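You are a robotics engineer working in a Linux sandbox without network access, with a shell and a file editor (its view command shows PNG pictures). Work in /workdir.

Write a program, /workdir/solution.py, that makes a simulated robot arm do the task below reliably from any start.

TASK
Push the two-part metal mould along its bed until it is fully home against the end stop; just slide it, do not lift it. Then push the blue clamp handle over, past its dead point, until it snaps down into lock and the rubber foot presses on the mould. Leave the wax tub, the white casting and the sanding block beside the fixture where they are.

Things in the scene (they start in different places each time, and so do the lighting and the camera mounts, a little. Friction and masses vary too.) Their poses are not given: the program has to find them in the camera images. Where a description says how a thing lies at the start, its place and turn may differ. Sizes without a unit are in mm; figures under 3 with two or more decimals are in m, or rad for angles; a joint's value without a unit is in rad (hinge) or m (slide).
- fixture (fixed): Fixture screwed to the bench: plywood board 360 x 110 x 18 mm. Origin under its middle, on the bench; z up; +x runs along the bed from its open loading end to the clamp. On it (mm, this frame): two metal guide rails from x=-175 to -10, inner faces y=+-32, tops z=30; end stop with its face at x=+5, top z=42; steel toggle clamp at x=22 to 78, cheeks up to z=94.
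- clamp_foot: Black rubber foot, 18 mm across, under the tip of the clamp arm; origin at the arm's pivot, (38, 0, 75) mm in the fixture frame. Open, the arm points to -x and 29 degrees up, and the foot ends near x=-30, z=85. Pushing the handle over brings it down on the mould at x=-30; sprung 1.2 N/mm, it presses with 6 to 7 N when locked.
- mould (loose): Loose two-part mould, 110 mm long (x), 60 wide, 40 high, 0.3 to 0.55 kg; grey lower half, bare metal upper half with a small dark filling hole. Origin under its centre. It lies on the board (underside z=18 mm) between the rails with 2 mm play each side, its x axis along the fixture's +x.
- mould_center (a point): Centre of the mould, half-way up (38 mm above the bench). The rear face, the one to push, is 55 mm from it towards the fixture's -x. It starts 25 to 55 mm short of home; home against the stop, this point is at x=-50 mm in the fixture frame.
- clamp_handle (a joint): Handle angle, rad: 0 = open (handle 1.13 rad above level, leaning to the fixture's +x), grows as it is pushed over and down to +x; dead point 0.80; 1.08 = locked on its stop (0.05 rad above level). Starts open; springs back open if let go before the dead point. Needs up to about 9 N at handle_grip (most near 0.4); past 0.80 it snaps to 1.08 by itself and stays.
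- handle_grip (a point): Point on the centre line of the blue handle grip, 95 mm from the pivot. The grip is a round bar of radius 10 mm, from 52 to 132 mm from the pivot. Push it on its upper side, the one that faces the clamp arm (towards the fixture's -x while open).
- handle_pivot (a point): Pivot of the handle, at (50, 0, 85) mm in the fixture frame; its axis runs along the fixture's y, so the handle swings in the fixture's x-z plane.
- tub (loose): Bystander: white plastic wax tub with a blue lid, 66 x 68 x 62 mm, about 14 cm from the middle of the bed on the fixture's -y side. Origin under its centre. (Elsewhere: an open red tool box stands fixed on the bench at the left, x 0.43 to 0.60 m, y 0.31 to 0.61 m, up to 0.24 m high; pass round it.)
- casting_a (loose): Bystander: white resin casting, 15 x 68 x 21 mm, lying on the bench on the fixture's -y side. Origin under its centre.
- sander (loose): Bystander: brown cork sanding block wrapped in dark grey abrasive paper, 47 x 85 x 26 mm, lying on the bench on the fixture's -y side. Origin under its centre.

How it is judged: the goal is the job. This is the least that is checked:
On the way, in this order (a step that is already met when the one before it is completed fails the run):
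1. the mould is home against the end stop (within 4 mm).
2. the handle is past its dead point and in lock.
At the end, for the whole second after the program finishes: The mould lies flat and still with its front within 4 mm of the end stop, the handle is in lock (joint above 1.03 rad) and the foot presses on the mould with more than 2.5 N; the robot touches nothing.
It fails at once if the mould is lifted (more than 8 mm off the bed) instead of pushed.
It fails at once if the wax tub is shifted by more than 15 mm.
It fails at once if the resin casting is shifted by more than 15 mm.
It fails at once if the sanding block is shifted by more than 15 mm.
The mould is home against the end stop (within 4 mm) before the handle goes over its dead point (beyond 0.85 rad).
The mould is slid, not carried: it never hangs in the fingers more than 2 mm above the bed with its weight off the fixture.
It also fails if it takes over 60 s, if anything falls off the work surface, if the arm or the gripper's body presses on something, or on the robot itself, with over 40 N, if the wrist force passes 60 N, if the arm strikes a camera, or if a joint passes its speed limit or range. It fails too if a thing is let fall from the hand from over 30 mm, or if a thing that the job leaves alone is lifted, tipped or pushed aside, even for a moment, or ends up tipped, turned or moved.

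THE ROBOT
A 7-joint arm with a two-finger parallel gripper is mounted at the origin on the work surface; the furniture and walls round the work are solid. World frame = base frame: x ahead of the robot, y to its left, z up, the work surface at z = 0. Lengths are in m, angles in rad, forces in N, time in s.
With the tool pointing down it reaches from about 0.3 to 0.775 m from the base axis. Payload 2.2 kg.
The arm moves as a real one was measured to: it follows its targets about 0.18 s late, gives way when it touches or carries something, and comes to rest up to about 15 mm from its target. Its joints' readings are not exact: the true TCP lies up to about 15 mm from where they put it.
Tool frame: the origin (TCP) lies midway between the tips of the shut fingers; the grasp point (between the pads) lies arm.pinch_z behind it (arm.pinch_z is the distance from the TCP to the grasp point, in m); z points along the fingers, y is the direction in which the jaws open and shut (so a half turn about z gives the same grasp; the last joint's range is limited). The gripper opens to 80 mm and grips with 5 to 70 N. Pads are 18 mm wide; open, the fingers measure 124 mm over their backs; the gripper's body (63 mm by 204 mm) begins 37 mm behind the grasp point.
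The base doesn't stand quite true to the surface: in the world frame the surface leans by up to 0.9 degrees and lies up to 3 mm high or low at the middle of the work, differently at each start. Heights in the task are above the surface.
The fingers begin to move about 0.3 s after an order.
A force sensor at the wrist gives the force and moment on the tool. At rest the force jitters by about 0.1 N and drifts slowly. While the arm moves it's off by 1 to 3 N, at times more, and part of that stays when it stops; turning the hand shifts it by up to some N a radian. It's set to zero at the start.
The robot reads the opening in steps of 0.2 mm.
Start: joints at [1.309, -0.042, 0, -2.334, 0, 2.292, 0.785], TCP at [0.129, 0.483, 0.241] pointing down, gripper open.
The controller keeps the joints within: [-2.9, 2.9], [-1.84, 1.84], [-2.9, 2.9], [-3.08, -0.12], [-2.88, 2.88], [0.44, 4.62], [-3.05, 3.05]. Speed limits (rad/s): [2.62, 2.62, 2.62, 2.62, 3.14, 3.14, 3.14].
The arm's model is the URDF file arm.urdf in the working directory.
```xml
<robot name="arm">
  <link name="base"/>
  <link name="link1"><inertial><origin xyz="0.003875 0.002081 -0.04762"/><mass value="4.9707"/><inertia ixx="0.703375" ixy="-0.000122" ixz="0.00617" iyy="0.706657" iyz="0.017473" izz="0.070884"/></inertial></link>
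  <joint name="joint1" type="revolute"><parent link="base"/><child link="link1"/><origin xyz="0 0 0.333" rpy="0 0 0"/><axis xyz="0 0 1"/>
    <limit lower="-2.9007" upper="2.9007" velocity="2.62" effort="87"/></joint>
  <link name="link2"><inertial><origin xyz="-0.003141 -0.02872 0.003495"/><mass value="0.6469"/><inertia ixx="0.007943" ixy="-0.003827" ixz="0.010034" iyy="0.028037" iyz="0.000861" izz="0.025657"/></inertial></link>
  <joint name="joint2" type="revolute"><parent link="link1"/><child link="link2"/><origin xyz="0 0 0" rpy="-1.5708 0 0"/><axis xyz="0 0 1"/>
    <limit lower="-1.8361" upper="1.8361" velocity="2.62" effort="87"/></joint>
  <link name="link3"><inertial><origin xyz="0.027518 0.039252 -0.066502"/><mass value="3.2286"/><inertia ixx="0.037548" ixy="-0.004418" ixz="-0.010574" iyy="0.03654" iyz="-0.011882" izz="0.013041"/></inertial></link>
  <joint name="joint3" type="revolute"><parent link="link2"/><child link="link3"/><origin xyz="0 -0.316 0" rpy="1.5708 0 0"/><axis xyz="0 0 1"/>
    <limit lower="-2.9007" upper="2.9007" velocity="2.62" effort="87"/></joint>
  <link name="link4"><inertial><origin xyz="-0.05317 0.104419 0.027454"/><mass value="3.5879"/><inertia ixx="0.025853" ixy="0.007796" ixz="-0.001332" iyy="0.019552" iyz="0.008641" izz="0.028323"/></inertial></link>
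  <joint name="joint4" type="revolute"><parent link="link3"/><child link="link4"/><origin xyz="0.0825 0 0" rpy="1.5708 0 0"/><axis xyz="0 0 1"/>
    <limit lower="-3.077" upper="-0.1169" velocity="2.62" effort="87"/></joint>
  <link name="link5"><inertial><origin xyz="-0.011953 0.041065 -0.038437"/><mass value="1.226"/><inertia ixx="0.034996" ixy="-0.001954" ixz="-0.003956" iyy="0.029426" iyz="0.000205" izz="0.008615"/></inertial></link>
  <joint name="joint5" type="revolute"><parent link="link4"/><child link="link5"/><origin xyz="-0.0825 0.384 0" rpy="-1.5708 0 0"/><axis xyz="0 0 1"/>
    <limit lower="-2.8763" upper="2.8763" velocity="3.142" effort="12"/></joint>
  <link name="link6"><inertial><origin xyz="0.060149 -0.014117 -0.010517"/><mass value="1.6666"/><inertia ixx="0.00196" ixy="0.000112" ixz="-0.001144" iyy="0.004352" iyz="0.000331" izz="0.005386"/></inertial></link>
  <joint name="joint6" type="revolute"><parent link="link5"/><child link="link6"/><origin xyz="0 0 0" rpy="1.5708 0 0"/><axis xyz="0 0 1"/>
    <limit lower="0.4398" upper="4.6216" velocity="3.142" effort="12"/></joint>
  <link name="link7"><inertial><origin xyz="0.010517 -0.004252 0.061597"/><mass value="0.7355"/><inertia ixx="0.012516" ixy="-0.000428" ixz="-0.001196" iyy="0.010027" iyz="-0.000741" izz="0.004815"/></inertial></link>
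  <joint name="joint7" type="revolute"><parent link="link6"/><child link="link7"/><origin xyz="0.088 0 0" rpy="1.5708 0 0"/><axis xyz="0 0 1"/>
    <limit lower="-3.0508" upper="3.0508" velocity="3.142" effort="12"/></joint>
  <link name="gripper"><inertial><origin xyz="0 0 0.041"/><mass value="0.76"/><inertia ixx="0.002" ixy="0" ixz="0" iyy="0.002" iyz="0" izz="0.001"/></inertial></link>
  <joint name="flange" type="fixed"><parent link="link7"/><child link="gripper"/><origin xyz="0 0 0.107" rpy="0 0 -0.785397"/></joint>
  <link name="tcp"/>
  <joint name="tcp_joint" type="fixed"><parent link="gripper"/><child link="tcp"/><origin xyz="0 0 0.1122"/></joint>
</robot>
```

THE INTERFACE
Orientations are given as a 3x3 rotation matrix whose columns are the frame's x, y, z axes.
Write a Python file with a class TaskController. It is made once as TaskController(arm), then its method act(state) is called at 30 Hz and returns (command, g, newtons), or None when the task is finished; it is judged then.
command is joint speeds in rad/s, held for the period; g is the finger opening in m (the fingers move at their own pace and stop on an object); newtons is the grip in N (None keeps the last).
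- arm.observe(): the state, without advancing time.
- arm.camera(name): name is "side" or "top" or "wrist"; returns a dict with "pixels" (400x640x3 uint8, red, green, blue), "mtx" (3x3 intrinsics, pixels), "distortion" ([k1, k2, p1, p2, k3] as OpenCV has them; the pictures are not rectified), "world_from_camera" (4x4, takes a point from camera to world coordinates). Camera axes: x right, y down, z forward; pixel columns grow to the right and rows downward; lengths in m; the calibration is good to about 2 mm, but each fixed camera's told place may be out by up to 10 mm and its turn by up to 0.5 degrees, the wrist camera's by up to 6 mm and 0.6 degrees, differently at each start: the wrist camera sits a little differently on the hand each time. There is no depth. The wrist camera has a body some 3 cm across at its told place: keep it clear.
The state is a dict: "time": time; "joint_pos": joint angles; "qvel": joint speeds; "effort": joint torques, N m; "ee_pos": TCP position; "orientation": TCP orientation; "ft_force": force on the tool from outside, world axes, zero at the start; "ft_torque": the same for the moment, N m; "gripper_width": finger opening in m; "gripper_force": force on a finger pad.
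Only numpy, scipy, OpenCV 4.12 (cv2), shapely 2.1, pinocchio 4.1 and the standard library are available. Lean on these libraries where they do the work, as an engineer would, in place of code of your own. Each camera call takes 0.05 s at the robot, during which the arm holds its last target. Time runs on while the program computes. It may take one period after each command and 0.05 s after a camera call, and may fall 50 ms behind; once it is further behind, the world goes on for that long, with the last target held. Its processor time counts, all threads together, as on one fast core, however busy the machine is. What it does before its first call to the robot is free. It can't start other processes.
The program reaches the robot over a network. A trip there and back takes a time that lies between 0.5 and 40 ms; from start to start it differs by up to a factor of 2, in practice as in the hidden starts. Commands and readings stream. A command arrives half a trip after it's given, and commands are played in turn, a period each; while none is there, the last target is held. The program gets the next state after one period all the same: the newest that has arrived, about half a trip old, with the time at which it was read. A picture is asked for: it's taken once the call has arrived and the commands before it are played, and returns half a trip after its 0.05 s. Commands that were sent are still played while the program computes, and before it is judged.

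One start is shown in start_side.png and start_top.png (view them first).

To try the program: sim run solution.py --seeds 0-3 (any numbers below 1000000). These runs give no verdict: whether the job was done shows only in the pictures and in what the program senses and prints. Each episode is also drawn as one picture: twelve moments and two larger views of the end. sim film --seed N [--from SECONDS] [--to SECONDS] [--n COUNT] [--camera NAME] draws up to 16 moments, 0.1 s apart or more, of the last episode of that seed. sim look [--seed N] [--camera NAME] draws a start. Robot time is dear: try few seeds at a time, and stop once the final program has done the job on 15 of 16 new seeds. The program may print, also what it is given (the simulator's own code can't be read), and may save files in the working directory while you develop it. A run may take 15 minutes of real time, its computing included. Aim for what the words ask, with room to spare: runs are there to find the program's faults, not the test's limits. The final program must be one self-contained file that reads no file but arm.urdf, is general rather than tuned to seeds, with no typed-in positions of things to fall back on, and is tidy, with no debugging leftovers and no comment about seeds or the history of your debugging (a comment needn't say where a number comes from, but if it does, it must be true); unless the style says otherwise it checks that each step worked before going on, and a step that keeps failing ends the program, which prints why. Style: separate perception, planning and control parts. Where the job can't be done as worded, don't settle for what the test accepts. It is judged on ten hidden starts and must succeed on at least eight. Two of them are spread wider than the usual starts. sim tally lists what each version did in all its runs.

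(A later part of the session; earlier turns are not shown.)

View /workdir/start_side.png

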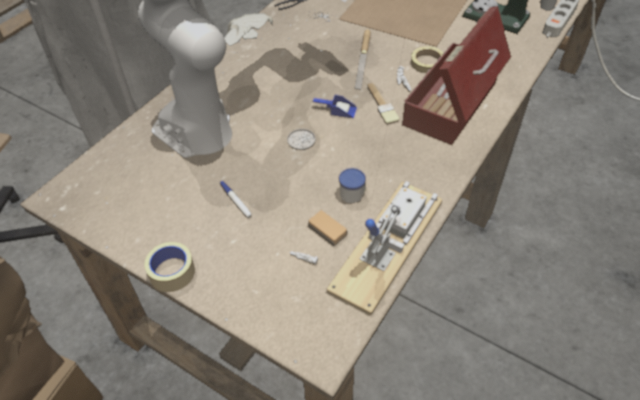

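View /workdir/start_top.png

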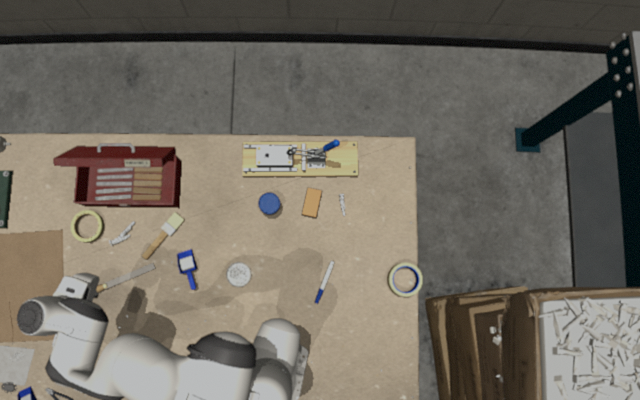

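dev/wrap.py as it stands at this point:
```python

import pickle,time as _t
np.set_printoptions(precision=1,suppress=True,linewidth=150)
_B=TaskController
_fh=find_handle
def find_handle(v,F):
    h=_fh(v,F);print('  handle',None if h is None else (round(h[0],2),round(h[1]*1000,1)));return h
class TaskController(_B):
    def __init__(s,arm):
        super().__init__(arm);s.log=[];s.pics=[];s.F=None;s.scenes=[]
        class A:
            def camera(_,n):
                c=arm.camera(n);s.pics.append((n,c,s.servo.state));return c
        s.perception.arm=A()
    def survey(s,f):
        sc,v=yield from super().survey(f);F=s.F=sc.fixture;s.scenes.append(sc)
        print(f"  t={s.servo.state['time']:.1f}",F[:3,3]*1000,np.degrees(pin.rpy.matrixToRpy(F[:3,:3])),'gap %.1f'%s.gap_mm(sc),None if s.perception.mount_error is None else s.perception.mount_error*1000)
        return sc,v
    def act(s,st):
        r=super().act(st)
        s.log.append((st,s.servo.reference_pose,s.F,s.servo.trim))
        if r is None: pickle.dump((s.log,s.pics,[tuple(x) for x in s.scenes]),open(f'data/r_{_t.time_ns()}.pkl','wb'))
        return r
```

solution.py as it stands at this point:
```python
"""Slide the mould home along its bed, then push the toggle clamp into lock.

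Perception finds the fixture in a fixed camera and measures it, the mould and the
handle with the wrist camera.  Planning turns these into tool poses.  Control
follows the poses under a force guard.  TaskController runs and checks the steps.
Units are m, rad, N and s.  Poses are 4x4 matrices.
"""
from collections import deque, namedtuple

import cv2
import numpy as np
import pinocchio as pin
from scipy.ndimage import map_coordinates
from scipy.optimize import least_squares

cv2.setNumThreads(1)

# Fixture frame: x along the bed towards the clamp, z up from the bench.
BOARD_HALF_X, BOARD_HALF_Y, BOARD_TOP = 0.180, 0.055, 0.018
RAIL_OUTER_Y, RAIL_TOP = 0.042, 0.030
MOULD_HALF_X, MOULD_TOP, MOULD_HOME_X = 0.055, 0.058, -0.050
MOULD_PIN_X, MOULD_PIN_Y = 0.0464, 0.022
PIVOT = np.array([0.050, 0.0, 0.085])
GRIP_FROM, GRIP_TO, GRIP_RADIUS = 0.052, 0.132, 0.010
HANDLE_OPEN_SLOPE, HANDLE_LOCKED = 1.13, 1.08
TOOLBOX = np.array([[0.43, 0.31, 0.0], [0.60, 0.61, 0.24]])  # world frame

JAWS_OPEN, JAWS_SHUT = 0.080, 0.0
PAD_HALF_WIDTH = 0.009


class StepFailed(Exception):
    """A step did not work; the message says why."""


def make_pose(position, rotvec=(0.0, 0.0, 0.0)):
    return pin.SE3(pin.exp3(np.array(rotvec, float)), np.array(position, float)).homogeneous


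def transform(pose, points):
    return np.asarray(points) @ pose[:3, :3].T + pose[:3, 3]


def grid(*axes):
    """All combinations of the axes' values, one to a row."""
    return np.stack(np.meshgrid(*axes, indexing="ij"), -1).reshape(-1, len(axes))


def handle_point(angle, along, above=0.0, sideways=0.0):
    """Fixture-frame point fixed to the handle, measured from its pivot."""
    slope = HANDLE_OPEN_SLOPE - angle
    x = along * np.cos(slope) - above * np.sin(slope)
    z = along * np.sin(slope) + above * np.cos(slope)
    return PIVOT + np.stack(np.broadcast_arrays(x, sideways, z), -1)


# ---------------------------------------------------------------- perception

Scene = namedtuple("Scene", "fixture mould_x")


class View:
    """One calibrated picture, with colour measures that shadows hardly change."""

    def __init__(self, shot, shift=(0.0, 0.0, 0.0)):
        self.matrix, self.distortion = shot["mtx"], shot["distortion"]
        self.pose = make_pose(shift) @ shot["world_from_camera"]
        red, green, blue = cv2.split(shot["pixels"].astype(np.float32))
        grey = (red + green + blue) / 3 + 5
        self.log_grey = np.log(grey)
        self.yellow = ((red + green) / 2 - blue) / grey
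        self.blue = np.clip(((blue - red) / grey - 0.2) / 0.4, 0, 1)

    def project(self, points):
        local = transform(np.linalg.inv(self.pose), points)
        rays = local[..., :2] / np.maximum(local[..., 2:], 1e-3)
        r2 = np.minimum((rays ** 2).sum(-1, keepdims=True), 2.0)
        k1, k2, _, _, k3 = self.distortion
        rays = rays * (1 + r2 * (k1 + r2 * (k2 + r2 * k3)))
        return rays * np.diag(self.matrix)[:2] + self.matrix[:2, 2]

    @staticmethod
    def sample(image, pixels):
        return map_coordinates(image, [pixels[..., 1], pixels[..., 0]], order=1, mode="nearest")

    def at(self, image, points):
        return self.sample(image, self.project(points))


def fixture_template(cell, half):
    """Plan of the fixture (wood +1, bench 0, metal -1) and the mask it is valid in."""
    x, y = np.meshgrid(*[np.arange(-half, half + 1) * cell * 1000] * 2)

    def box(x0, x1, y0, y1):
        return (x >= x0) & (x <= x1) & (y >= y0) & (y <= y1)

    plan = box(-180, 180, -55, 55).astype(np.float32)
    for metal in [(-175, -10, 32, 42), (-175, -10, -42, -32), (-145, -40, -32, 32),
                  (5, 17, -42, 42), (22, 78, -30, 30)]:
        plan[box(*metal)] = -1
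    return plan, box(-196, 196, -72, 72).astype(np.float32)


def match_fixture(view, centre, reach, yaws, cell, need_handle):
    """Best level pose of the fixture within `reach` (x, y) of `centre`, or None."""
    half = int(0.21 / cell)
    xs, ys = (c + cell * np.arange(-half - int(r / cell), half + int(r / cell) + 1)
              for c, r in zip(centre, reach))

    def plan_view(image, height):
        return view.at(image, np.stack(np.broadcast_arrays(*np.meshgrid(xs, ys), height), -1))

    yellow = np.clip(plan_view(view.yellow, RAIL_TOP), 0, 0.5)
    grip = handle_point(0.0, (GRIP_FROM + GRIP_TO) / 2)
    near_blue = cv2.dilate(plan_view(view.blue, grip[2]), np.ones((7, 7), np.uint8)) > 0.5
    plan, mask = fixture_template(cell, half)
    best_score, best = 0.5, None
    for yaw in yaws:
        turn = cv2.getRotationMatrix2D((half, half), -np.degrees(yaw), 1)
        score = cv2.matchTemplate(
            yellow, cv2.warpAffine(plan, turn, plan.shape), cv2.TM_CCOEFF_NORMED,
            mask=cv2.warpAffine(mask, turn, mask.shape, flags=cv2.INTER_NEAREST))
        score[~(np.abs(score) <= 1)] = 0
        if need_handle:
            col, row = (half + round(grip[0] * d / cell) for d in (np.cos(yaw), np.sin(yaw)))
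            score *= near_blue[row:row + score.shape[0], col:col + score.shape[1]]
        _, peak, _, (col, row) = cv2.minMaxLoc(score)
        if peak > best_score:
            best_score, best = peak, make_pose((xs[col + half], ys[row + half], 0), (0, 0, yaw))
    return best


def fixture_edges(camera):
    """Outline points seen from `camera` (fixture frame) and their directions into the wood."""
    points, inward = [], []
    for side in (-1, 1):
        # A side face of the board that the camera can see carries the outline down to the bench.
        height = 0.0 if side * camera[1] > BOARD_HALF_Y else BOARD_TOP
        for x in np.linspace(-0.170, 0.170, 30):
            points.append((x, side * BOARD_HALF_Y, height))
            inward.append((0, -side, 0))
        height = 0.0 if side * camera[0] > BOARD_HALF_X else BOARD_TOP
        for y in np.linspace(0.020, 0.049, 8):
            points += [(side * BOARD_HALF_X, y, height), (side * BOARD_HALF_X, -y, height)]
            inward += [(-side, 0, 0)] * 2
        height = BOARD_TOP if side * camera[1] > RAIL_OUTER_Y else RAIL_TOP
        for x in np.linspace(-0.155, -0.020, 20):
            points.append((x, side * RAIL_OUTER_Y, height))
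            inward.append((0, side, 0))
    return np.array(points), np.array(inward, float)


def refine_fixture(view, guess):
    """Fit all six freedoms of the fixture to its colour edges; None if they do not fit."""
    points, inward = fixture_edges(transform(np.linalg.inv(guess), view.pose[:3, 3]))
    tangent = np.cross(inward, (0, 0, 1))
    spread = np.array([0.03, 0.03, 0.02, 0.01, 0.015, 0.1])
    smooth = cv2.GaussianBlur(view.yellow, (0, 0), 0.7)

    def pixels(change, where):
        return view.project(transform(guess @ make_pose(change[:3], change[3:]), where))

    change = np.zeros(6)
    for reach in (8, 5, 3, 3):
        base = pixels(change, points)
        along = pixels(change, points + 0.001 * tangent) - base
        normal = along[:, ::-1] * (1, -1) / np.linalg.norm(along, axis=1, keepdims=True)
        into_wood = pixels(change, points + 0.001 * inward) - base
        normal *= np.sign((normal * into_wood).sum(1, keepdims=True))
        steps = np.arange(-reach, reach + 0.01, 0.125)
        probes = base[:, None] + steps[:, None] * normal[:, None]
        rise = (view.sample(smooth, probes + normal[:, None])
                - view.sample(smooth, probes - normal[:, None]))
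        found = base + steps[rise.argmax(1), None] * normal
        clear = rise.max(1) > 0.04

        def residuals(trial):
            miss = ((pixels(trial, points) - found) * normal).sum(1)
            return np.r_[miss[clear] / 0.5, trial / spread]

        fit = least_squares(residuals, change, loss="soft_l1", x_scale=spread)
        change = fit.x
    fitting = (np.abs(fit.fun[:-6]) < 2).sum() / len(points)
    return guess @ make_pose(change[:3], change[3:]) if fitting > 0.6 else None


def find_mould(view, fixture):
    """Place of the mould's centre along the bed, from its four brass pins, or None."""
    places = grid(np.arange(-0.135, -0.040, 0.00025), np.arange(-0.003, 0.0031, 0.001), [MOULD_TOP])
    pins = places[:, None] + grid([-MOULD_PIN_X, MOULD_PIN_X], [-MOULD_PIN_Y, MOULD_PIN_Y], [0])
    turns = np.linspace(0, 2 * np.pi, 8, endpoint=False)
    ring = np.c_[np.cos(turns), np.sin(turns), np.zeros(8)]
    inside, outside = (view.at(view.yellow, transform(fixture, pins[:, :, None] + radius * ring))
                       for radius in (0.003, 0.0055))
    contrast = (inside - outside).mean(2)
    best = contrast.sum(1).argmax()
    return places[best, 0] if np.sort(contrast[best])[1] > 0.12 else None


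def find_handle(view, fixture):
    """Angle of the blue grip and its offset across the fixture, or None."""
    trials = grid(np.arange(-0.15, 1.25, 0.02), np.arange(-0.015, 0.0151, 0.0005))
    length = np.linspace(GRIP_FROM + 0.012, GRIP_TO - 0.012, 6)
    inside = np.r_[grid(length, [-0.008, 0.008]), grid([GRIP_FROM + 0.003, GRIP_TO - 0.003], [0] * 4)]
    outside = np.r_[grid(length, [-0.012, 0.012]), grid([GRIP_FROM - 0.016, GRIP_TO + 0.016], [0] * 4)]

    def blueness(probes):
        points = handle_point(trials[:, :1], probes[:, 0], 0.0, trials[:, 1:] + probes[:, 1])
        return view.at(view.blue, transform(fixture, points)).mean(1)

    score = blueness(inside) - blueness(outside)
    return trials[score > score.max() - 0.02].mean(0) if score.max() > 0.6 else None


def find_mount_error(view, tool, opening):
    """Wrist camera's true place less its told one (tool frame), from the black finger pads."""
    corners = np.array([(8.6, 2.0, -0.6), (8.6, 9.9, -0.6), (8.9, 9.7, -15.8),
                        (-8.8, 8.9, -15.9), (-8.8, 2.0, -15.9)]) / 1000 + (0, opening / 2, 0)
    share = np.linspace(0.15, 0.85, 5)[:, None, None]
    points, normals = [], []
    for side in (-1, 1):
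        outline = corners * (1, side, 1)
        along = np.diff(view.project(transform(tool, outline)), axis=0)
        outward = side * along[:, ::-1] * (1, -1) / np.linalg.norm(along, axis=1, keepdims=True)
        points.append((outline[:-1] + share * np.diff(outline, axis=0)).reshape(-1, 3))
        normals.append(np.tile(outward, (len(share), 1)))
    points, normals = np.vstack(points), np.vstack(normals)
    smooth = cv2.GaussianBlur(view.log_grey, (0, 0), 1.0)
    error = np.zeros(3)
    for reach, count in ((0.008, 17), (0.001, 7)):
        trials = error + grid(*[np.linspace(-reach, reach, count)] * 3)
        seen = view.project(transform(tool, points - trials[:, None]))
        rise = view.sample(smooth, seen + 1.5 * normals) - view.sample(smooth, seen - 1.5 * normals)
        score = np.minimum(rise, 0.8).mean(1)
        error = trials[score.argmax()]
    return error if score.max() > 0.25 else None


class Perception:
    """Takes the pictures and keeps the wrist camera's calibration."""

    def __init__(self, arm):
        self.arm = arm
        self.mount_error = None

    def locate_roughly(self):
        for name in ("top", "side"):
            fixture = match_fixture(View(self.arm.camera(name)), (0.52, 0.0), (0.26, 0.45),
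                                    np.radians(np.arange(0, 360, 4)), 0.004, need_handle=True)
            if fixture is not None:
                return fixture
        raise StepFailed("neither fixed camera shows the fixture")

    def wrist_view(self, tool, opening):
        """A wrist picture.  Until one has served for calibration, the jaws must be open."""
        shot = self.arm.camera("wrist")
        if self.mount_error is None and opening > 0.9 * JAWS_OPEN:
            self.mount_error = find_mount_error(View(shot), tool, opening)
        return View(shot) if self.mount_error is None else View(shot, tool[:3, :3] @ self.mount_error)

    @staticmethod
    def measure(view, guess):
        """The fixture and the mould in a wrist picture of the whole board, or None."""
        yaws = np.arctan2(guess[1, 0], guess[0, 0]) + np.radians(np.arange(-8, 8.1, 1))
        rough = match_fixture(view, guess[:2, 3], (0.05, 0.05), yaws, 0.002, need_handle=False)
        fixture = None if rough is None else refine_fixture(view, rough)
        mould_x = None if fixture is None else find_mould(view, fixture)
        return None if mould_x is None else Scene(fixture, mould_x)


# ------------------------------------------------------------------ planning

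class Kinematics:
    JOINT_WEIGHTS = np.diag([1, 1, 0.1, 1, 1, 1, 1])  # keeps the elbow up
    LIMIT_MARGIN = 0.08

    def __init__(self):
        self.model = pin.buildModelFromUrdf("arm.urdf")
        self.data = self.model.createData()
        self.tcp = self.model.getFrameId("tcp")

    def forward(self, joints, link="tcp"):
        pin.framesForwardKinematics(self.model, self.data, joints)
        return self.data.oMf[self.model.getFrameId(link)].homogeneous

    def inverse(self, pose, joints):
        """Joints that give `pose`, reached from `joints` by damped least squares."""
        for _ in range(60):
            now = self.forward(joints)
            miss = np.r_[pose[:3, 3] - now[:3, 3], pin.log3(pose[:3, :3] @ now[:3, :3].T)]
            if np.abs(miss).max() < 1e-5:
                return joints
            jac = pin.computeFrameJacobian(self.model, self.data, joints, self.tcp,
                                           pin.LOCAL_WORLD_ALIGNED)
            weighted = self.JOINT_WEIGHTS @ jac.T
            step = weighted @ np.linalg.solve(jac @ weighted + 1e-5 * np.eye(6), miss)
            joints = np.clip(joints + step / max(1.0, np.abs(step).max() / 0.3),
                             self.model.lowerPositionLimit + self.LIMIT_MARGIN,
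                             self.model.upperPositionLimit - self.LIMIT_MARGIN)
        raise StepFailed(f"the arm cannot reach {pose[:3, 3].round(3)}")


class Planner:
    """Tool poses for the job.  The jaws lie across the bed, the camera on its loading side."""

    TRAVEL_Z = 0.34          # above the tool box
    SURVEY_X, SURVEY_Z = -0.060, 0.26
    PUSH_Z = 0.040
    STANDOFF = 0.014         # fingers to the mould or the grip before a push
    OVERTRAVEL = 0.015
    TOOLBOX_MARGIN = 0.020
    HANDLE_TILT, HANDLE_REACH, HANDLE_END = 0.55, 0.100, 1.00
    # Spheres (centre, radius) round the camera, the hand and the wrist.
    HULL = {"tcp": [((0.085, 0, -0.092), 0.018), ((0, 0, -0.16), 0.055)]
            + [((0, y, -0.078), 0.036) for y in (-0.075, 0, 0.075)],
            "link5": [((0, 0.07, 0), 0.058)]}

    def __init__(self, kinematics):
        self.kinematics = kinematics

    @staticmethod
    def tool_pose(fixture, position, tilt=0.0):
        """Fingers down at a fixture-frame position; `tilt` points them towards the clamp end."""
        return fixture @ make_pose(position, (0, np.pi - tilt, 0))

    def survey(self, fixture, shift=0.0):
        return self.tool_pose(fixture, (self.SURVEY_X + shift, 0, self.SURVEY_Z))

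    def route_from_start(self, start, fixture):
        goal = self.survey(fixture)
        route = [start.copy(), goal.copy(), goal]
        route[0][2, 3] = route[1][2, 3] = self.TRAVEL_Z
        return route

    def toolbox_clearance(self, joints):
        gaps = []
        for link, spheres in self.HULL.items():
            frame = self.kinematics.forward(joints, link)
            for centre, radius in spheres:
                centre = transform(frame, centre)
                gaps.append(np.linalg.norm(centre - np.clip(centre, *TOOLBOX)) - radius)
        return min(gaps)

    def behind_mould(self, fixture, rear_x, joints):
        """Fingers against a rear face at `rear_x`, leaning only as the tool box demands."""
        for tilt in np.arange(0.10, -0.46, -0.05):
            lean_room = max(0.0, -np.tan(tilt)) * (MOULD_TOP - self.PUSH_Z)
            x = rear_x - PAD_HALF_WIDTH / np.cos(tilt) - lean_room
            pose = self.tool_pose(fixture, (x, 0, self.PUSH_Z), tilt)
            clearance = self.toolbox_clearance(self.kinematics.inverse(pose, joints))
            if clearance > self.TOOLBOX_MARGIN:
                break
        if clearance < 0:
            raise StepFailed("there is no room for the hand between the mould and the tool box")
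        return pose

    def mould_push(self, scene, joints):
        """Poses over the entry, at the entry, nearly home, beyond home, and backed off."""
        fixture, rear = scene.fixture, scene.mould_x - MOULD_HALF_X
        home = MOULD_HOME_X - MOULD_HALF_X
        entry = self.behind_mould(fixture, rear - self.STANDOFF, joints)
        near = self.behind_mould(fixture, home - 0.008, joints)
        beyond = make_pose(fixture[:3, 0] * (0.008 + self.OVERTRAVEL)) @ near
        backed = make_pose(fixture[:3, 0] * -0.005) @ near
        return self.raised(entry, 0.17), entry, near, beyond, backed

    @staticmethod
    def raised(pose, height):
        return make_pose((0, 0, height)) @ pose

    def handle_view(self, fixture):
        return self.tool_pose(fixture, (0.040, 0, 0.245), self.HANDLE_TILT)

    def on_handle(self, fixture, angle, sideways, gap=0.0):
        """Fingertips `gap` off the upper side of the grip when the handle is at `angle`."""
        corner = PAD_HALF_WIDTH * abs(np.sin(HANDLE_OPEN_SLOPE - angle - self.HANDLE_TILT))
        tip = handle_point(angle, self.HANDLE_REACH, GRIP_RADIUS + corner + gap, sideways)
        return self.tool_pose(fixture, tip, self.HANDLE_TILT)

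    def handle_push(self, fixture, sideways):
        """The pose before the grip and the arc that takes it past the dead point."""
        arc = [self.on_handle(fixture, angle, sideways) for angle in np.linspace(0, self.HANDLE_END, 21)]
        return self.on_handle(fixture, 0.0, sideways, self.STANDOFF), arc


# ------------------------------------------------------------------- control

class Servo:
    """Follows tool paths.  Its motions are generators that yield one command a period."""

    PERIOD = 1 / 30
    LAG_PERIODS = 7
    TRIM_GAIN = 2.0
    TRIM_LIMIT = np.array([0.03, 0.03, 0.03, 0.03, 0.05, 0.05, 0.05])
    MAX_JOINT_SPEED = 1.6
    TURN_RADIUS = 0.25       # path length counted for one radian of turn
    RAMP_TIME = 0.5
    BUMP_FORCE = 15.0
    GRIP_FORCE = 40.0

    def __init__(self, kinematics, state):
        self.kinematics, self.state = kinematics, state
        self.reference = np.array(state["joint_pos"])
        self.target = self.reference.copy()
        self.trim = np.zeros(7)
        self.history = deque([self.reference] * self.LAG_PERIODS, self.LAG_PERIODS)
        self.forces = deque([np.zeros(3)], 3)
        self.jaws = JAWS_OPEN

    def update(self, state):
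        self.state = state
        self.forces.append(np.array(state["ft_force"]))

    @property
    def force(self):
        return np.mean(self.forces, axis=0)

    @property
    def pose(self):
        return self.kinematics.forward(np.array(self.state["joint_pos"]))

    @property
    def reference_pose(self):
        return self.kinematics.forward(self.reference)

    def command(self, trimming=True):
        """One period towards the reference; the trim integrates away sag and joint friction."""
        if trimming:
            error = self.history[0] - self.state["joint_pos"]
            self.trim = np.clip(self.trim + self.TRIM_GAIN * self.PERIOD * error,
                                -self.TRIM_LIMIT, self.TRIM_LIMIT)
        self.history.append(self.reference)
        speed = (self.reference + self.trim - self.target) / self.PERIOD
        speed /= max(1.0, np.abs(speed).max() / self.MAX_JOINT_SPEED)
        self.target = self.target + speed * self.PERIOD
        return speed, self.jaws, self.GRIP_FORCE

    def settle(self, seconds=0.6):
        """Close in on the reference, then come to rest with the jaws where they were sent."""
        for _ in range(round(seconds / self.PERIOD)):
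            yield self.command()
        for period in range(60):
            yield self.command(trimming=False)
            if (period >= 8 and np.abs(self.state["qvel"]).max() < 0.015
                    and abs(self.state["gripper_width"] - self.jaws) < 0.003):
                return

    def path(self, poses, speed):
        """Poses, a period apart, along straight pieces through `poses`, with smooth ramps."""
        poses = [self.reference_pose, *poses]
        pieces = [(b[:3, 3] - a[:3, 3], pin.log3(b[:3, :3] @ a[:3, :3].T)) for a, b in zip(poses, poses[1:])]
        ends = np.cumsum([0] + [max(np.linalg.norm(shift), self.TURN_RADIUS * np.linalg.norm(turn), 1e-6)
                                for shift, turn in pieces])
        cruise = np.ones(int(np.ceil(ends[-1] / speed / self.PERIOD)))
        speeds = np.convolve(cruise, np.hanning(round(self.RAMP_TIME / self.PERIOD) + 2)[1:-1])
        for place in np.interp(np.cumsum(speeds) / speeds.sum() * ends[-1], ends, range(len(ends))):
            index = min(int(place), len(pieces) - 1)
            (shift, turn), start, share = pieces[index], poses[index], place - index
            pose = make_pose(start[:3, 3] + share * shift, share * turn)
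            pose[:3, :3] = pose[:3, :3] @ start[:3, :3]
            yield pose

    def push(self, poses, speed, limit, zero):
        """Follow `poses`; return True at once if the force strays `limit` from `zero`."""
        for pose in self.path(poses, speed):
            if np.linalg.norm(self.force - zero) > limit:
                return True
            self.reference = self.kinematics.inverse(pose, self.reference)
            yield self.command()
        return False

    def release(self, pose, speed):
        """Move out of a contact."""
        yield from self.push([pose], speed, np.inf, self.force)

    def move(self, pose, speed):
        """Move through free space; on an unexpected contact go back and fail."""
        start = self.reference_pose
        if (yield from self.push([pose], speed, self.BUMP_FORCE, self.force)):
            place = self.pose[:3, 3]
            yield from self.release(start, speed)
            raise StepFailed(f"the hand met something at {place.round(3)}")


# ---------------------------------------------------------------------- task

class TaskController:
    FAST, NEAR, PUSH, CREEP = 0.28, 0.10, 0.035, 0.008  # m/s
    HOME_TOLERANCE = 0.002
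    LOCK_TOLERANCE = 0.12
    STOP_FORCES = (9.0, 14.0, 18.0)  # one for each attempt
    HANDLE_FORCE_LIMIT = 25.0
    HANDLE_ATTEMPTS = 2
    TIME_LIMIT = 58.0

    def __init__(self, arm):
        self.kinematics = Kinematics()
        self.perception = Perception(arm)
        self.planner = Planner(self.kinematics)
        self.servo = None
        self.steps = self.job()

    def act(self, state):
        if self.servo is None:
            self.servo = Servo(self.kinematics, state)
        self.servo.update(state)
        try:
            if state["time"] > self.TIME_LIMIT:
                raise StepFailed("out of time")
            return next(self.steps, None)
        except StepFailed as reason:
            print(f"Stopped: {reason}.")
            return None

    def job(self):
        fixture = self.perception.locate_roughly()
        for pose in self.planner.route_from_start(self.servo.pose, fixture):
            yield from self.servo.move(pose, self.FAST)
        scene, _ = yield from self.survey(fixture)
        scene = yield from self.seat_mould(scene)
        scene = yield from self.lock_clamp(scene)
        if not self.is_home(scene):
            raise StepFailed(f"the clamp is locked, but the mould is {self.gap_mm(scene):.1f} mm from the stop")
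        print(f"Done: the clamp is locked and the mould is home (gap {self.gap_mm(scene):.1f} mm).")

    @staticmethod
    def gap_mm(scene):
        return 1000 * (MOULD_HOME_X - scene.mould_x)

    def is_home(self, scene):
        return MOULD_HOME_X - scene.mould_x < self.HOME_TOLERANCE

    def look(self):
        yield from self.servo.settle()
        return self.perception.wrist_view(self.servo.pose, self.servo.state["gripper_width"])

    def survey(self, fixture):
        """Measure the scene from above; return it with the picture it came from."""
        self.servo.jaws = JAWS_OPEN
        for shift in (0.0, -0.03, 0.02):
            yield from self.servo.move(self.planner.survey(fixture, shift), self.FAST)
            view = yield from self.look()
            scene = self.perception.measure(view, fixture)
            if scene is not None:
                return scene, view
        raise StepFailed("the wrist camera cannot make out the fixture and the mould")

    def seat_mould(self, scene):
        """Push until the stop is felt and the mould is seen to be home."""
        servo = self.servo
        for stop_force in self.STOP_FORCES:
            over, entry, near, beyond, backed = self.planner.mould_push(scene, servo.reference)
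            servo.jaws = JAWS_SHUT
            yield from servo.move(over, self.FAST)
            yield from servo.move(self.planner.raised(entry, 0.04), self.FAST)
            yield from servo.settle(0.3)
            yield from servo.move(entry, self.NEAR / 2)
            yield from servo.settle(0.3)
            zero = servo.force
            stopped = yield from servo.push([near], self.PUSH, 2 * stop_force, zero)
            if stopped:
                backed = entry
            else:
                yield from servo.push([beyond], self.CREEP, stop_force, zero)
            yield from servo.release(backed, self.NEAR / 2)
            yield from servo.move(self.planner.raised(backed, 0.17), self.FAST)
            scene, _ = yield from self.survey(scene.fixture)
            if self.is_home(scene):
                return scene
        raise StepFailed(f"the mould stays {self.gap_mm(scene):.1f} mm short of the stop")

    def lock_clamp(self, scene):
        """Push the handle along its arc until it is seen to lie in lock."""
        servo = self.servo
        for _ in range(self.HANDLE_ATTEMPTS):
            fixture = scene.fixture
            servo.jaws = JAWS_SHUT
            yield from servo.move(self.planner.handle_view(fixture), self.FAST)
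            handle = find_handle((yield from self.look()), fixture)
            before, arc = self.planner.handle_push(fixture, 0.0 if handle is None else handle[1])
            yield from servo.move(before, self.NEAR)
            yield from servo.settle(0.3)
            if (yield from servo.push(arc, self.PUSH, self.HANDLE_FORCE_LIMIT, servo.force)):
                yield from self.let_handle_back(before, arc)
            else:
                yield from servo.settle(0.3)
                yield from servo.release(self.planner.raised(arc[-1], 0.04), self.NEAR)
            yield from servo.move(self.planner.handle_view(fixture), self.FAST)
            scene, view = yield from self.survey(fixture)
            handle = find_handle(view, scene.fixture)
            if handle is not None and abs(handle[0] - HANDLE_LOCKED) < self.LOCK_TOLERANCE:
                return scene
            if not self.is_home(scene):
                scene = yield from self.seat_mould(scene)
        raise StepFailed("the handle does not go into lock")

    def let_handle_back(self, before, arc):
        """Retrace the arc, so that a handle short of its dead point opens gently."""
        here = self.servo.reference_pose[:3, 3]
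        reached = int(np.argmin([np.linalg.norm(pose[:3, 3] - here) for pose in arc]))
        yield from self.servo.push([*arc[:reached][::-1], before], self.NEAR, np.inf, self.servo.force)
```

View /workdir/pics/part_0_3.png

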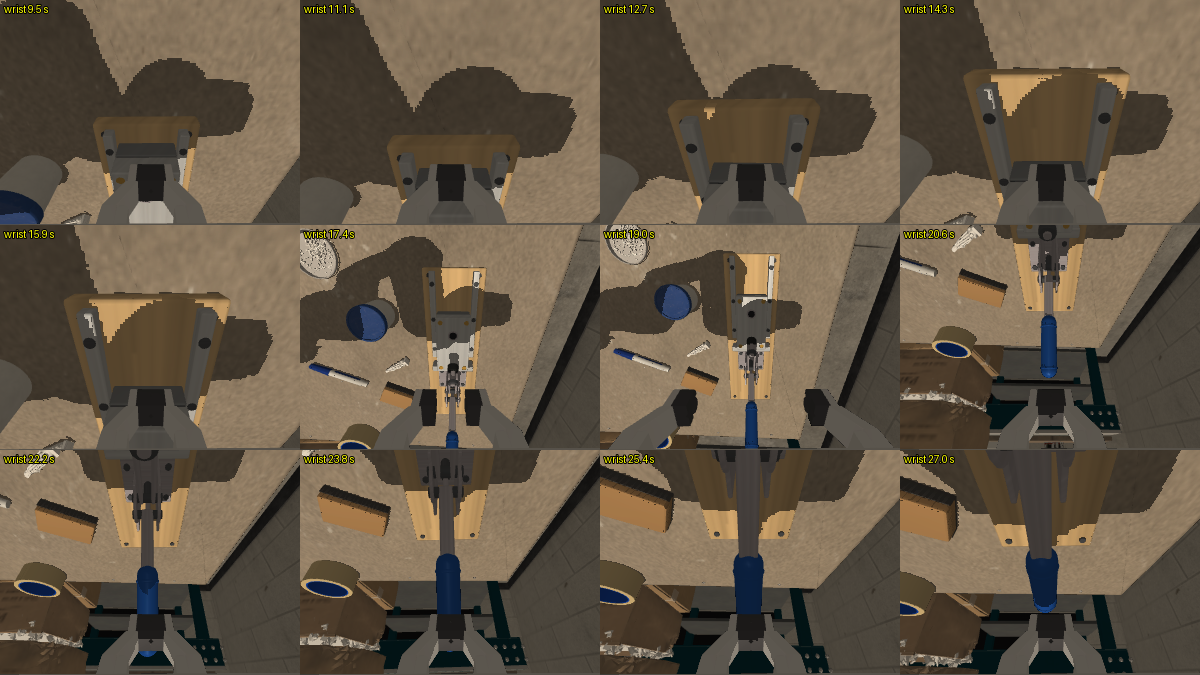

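```bash
cd /workdir; python - <<'E'
s=open('solution.py').read()
def rep(a,b):
    global s
    assert s.count(a)==1,a
    s=s.replace(a,b)
def between(a,b,new):
    global s
    i=s.index(a);j=s.index(b,i);s=s[:i]+new+s[j:]
rep('''        return self.sample(image, self.project(points))
''','''        return self.sample(image, self.project(points))

    def edge_normals(self, points, tangents, towards):
        """Unit normals, in the picture, of edges through `points`, on the side of `towards`."""
        base = self.project(points)
        normals = (self.project(points + 0.001 * tangents) - base)[:, ::-1] * (1, -1)
        side = ((self.project(points + 0.001 * towards) - base) * normals).sum(1, keepdims=True)
        return np.sign(side) * normals / np.linalg.norm(normals, axis=1, keepdims=True)

    def align(self, image, points, normals, reach, full_rise):
        """World shift that lays `points` on edges rising along `normals`, or None."""
        smooth = cv2.GaussianBlur(image, (0, 0), 1.0)
        shift = np.zeros(3)
        for span, count in ((reach, 17), (reach / 8, 7)):
            trials = shift + grid(*[np.linspace(-span, span, count)] * 3)
            seen = self.project(points + trials[:, None])
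            rise = self.sample(smooth, seen + 1.5 * normals) - self.sample(smooth, seen - 1.5 * normals)
            score = np.clip(rise / full_rise, -1, 1).mean(1)
            shift = trials[score.argmax()]
        return shift if score.max() > 0.3 else None
''')
between('def fixture_edges','    points, inward = [], []','''def fixture_edges(view, fixture):
    """Points on the wood's outline (fixture frame) and their picture normals into the wood."""
    camera = transform(np.linalg.inv(fixture), view.pose[:3, 3])
''')
rep('''    return np.array(points), np.array(inward, float)
''','''    inward = np.array(inward) @ fixture[:3, :3].T
    return np.array(points), view.edge_normals(
        transform(fixture, points), np.cross(inward, fixture[:3, 2]), inward)
''')
between('    points, inward = fixture_edges(transform','def find_mould','''    points, normals = fixture_edges(view, guess)
    spread = np.array([0.03, 0.03, 0.02, 0.015, 0.015, 0.1])
    smooth = cv2.GaussianBlur(view.yellow, (0, 0), 0.7)

    def pixels(change):
        return view.project(transform(guess @ make_pose(change[:3], change[3:]), points))

    change = np.zeros(6)
    for reach in (8, 5, 3, 3):
        steps = np.arange(-reach, reach + 0.01, 0.125)
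        probes = pixels(change) + steps[:, None, None] * normals
        rise = view.sample(smooth, probes + normals) - view.sample(smooth, probes - normals)
        found = probes[rise.argmax(0), np.arange(len(points))]
        clear = rise.max(0) > 0.04

        def residuals(trial):
            miss = ((pixels(trial) - found) * normals).sum(1)
            return np.r_[miss[clear] / 0.5, trial / spread]

        fit = least_squares(residuals, change, loss="soft_l1", x_scale=spread)
        change = fit.x
    fitting = (np.abs(fit.fun[:-6]) < 2).sum() / len(points)
    return guess @ make_pose(change[:3], change[3:]) if fitting > 0.6 else None


def find_bed_shift(view, fixture):
    """How far the loading end lies from where `fixture` puts it, in a close picture, or None."""
    points, normals = fixture_edges(view, fixture)
    near = points[:, 0] < -0.12
    return view.align(view.yellow, transform(fixture, points[near]), normals[near], 0.014, 0.2)


''')
between('    share = np.linspace(0.15','class Perception','''    shares = np.linspace(0.15, 0.85, 5)
    outward = np.array([(1, 0, 0), (0, 1, 0), (0, 1, 0), (-1, 0, 0)])
    edges = np.array([[mirror * (a + share * (b - a)), mirror * (b - a), mirror * out]
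                      for mirror in np.array([(1, 1, 1), (1, -1, 1)])
                      for a, b, out in zip(corners, corners[1:], outward) for share in shares])
    points, tangents, towards = np.swapaxes(edges @ tool[:3, :3].T, 0, 1)
    points = points + tool[:3, 3]
    shift = view.align(view.log_grey, points, view.edge_normals(points, tangents, towards), 0.008, 0.8)
    return None if shift is None else -shift @ tool[:3, :3]


''')
rep('''    STANDOFF = 0.014 ''','''    CLOSE_LOOK_RISE, LIFT_RISE = 0.06, 0.17
    STANDOFF = 0.014 ''')
rep("OVERTRAVEL = 0.015","OVERTRAVEL = 0.018")
between('    def mould_push','    @staticmethod\n    def raised','''    def mould_entry(self, scene, joints):
        return self.behind_mould(scene.fixture, scene.mould_x - MOULD_HALF_X - self.STANDOFF, joints)

    def mould_push(self, fixture, joints):
        """Poses with the mould nearly home, beyond home, and backed off from it."""
        home, short = MOULD_HOME_X - MOULD_HALF_X, 0.008
        near = self.behind_mould(fixture, home - short, joints)
        beyond = make_pose(fixture[:3, 0] * (short + self.OVERTRAVEL)) @ near
        return near, beyond, self.behind_mould(fixture, home - 1.5 * self.STANDOFF, joints)

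''')
rep('''    MAX_JOINT_SPEED''','''    TRIM_BELOW_SPEED = 0.06  # faster moves lag too unevenly to trim on
    MAX_JOINT_SPEED''')
rep('''            yield self.command()
        return False''','''            yield self.command(trimming=speed < self.TRIM_BELOW_SPEED)
        return False''')
between('    def seat_mould','    def lock_clamp','''    def seat_mould(self, scene):
        """Push until the stop is felt and the mould is seen to be home."""
        servo, planner = self.servo, self.planner
        for stop_force in self.STOP_FORCES:
            fixture, entry = yield from self.get_behind_mould(scene)
            near, beyond, backed = planner.mould_push(fixture, servo.reference)
            zero, free_trim = servo.force, servo.trim
            if (yield from servo.push([near], self.PUSH, self.JAM_FORCE, zero)):
                backed = entry
            else:
                yield from servo.push([beyond], self.CREEP, stop_force, zero)
            servo.trim = free_trim
            yield from servo.release(backed, self.NEAR)
            yield from servo.settle(0.3)
            yield from servo.move(planner.raised(backed, planner.LIFT_RISE), self.FAST)
            scene, _ = yield from self.survey(scene.fixture)
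            if self.is_home(scene):
                return scene
        raise StepFailed(f"the mould stays {self.gap_mm(scene):.1f} mm short of the stop")

    def get_behind_mould(self, scene):
        """Go down behind the mould.  The arm's error changes on the way, so look again close up."""
        servo, planner = self.servo, self.planner
        servo.jaws = JAWS_SHUT
        entry = planner.mould_entry(scene, servo.reference)
        for rise in (planner.LIFT_RISE, planner.CLOSE_LOOK_RISE):
            yield from servo.move(planner.raised(entry, rise), self.FAST)
        shift = find_bed_shift((yield from self.look()), scene.fixture)
        if shift is not None:
            scene = scene._replace(fixture=make_pose(shift) @ scene.fixture)
            entry = planner.mould_entry(scene, servo.reference)
        yield from servo.move(entry, self.LOWER)
        yield from servo.settle(0.3)
        return scene.fixture, entry

''')
rep("FAST, NEAR, PUSH, CREEP = 0.28, 0.10, 0.035, 0.008","FAST, NEAR, LOWER, PUSH, CREEP = 0.28, 0.10, 0.055, 0.035, 0.008")
rep("    HANDLE_FORCE_LIMIT = 25.0\n","    JAM_FORCE = 20.0\n    HANDLE_FORCE_LIMIT = 25.0\n")
open('solution.py','w').write(s)
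w=open('dev/wrap.py').read()
w=w.replace("class TaskController(_B)","""_fb=find_bed_shift
_cur=[None]
def find_bed_shift(v,F):
    h=_fb(v,F);print('  bed shift',None if h is None else h@F[:3,:3]*1000)
    if h is not None:_cur[0].F=make_pose(h)@F
    return h
class TaskController(_B)""").replace("s.log=[];","s.log=[];_cur[0]=s;").replace("(round(h[0],2),round(h[1]*1000,1))","'%.2f %.1f'%(h[0],h[1]*1000)")
open('dev/wrap.py','w').write(w)
E
cat >> dev/t3.py <<'E'
    c2,s=p['mould'];T=k.forward(s['joint_pos']);t=time.time();print('BED',find_bed_shift(View(c2,T[:3,:3]@e),sc.fixture)@sc.fixture[:3,:3]*1000,time.time()-t)
P=Planner(k);q0=d['st']['joint_pos']
for y in (-.22,.04,.07,.10,.12):
  for x in (.43,.52,.62):
    row=[]
    for yaw in (-125,-105,-90,-75,-55):
        F=make_pose((x,y,0),(0,0,np.radians(yaw)))
        try:
            q=q0
            for T in P.route_from_start(k.forward(q0),F): q=k.inverse(T,q)
            e=P.mould_entry(Scene(F,-.105),q);n=P.mould_push(F,q)[0]
            for T in [P.handle_view(F)]+P.handle_push(F,0)[1]: k.inverse(T,q)
            tl=lambda e:np.arcsin(e[:3,2]@F[:3,0])
            row.append('%5.2f %5.2f %3d'%(tl(e),tl(n),1000*P.toolbox_clearance(k.inverse(e,q))))
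        except StepFailed as r: row.append(str(r)[:15])
    print(x,y,row)
E
python dev/t3.py | grep -v pin
```

```text
[ 488. -128.    0.    0.    0. -112.] [ 484. -128.    0.    0.    0. -108.] 0.88 [ 4.49 -2.58  1.66]
[476. -72.   0.   0.   0. -88.] [492. -68.   0.   0.   0. -88.] 0.88 [ 0.48 -0.82  2.33]
[520. -76.   0.   0.   0. -72.] [536. -96.   0.   0.   0. -72.] 0.88 [3.38 3.58 0.99]
[ 536. -160.    0.    0.    0. -108.] [ 548. -168.    0.    0.    0. -104.] 0.85 [ 0.55 -0.49 -5.  ]
[ 552.  -32.    0.    0.    0. -108.] [ 556.  -36.    0.    0.    0. -104.] 0.87 [ 5.56 -1.14 -0.34]
[ 476.   40.    0.    0.    0. -100.] [480.  52.   0.   0.   0. -96.] 0.85 [-2.54 -1.74 -3.33]
[520. -56.   0.   0.   0. -96.] [532. -48.   0.   0.   0. -96.] 0.84 [ 0.78 -2.28  4.33]
[ 528.   60.    0.    0.    0. -100.] [ 520.   68.    0.    0.    0. -100.] 0.82 [1.08 1.44 1.  ]
[ 6.3  -1.09 -0.79] [ 552.  -32.    0.    0.    0. -108.] [ 559.52  -45.08    6.61    2.12   -0.19 -106.16] -0.08574999999999997 0.2557249069213867
[0.11 0.56] [ 0.29 -0.  ]
0.03 [-52.62 -42.12  42.13  52.88]
0.018 [-54.87 -18.12 -13.62  -9.62   6.13  10.13  15.13  54.88]
x [-180.12 -140.87 -130.87 -124.37  -25.37  -17.37  -12.12    7.88   82.38  181.13]
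blue [ 52.5 155.5]
BED [-1.99 -3.57  1.31] 0.030038118362426758
[ 0.71 -0.62  2.  ] [476. -72.   0.   0.   0. -88.] [492.16 -71.44   4.75   1.93  -1.04 -86.27] -0.10199999999999998 0.24447345733642578
[ 0.05 -0.54] [ 0.23 -0.  ]
0.03 [-52.87 -42.12  42.13  52.88]
0.018 [-54.62 -16.37 -12.37  -8.12   7.88  12.88  15.88  54.88]
x [-179.88 -159.12 -152.87 -145.12  -46.37  -39.37  -33.12    6.38   30.13   81.13  180.13]
blue [ 50.5 130.5]
BED [-6.37  0.48  1.85] 0.029895544052124023
0.43 -0.22 [' 0.10  0.10 225', ' 0.10  0.10 206', ' 0.10  0.10 220', ' 0.10  0.10 254', ' 0.10  0.10 298']
0.52 -0.22 [' 0.10  0.10 225', ' 0.10  0.10 200', ' 0.10  0.10 197', ' 0.10  0.10 209', ' 0.10  0.10 246']
0.62 -0.22 [' 0.10  0.10 231', ' 0.10  0.10 199', ' 0.10  0.10 194', ' 0.10  0.10 200', ' 0.10  0.10 222']
0.43 0.04 ['-0.40  0.10  26', '-0.45  0.10  27', '-0.45  0.10  22', ' 0.10  0.10  30', ' 0.10  0.10  49']
0.52 0.04 ['-0.15  0.10  21', '-0.40  0.10  21', '-0.45  0.10  22', '-0.35  0.10  21', ' 0.10  0.10  34']
0.62 0.04 ['-0.05  0.10  20', '-0.35  0.10  21', '-0.40  0.10  23', '-0.35  0.10  21', ' 0.10  0.10  25']
0.43 0.07 ['-0.45  0.10   7', '-0.45  0.00   0', 'there is no roo', '-0.25  0.10  21', ' 0.10  0.10  26']
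0.52 0.07 ['-0.45  0.10   7', '-0.45 -0.05   0', 'there is no roo', '-0.45  0.00   0', '-0.20  0.10  20']
0.62 0.07 ['-0.45  0.10  14', '-0.45 -0.05   7', '-0.45 -0.10   4', '-0.45 -0.05   0', '-0.35  0.10  23']
0.43 0.1 ['there is no roo', 'there is no roo', 'there is no roo', '-0.45  0.10   1', '-0.45  0.10  11']
0.52 0.1 ['there is no roo', 'there is no roo', 'there is no roo', 'there is no roo', '-0.45  0.10   0']
0.62 0.1 ['there is no roo', 'there is no roo', 'there is no roo', 'there is no roo', '-0.45 -0.20   0']
0.43 0.12 ['there is no roo', 'there is no roo', 'there is no roo', 'there is no roo', 'there is no roo']
0.52 0.12 ['there is no roo', 'there is no roo', 'there is no roo', 'there is no roo', 'there is no roo']
0.62 0.12 ['there is no roo', 'there is no roo', 'there is no roo', 'there is no roo', 'there is no roo']
```

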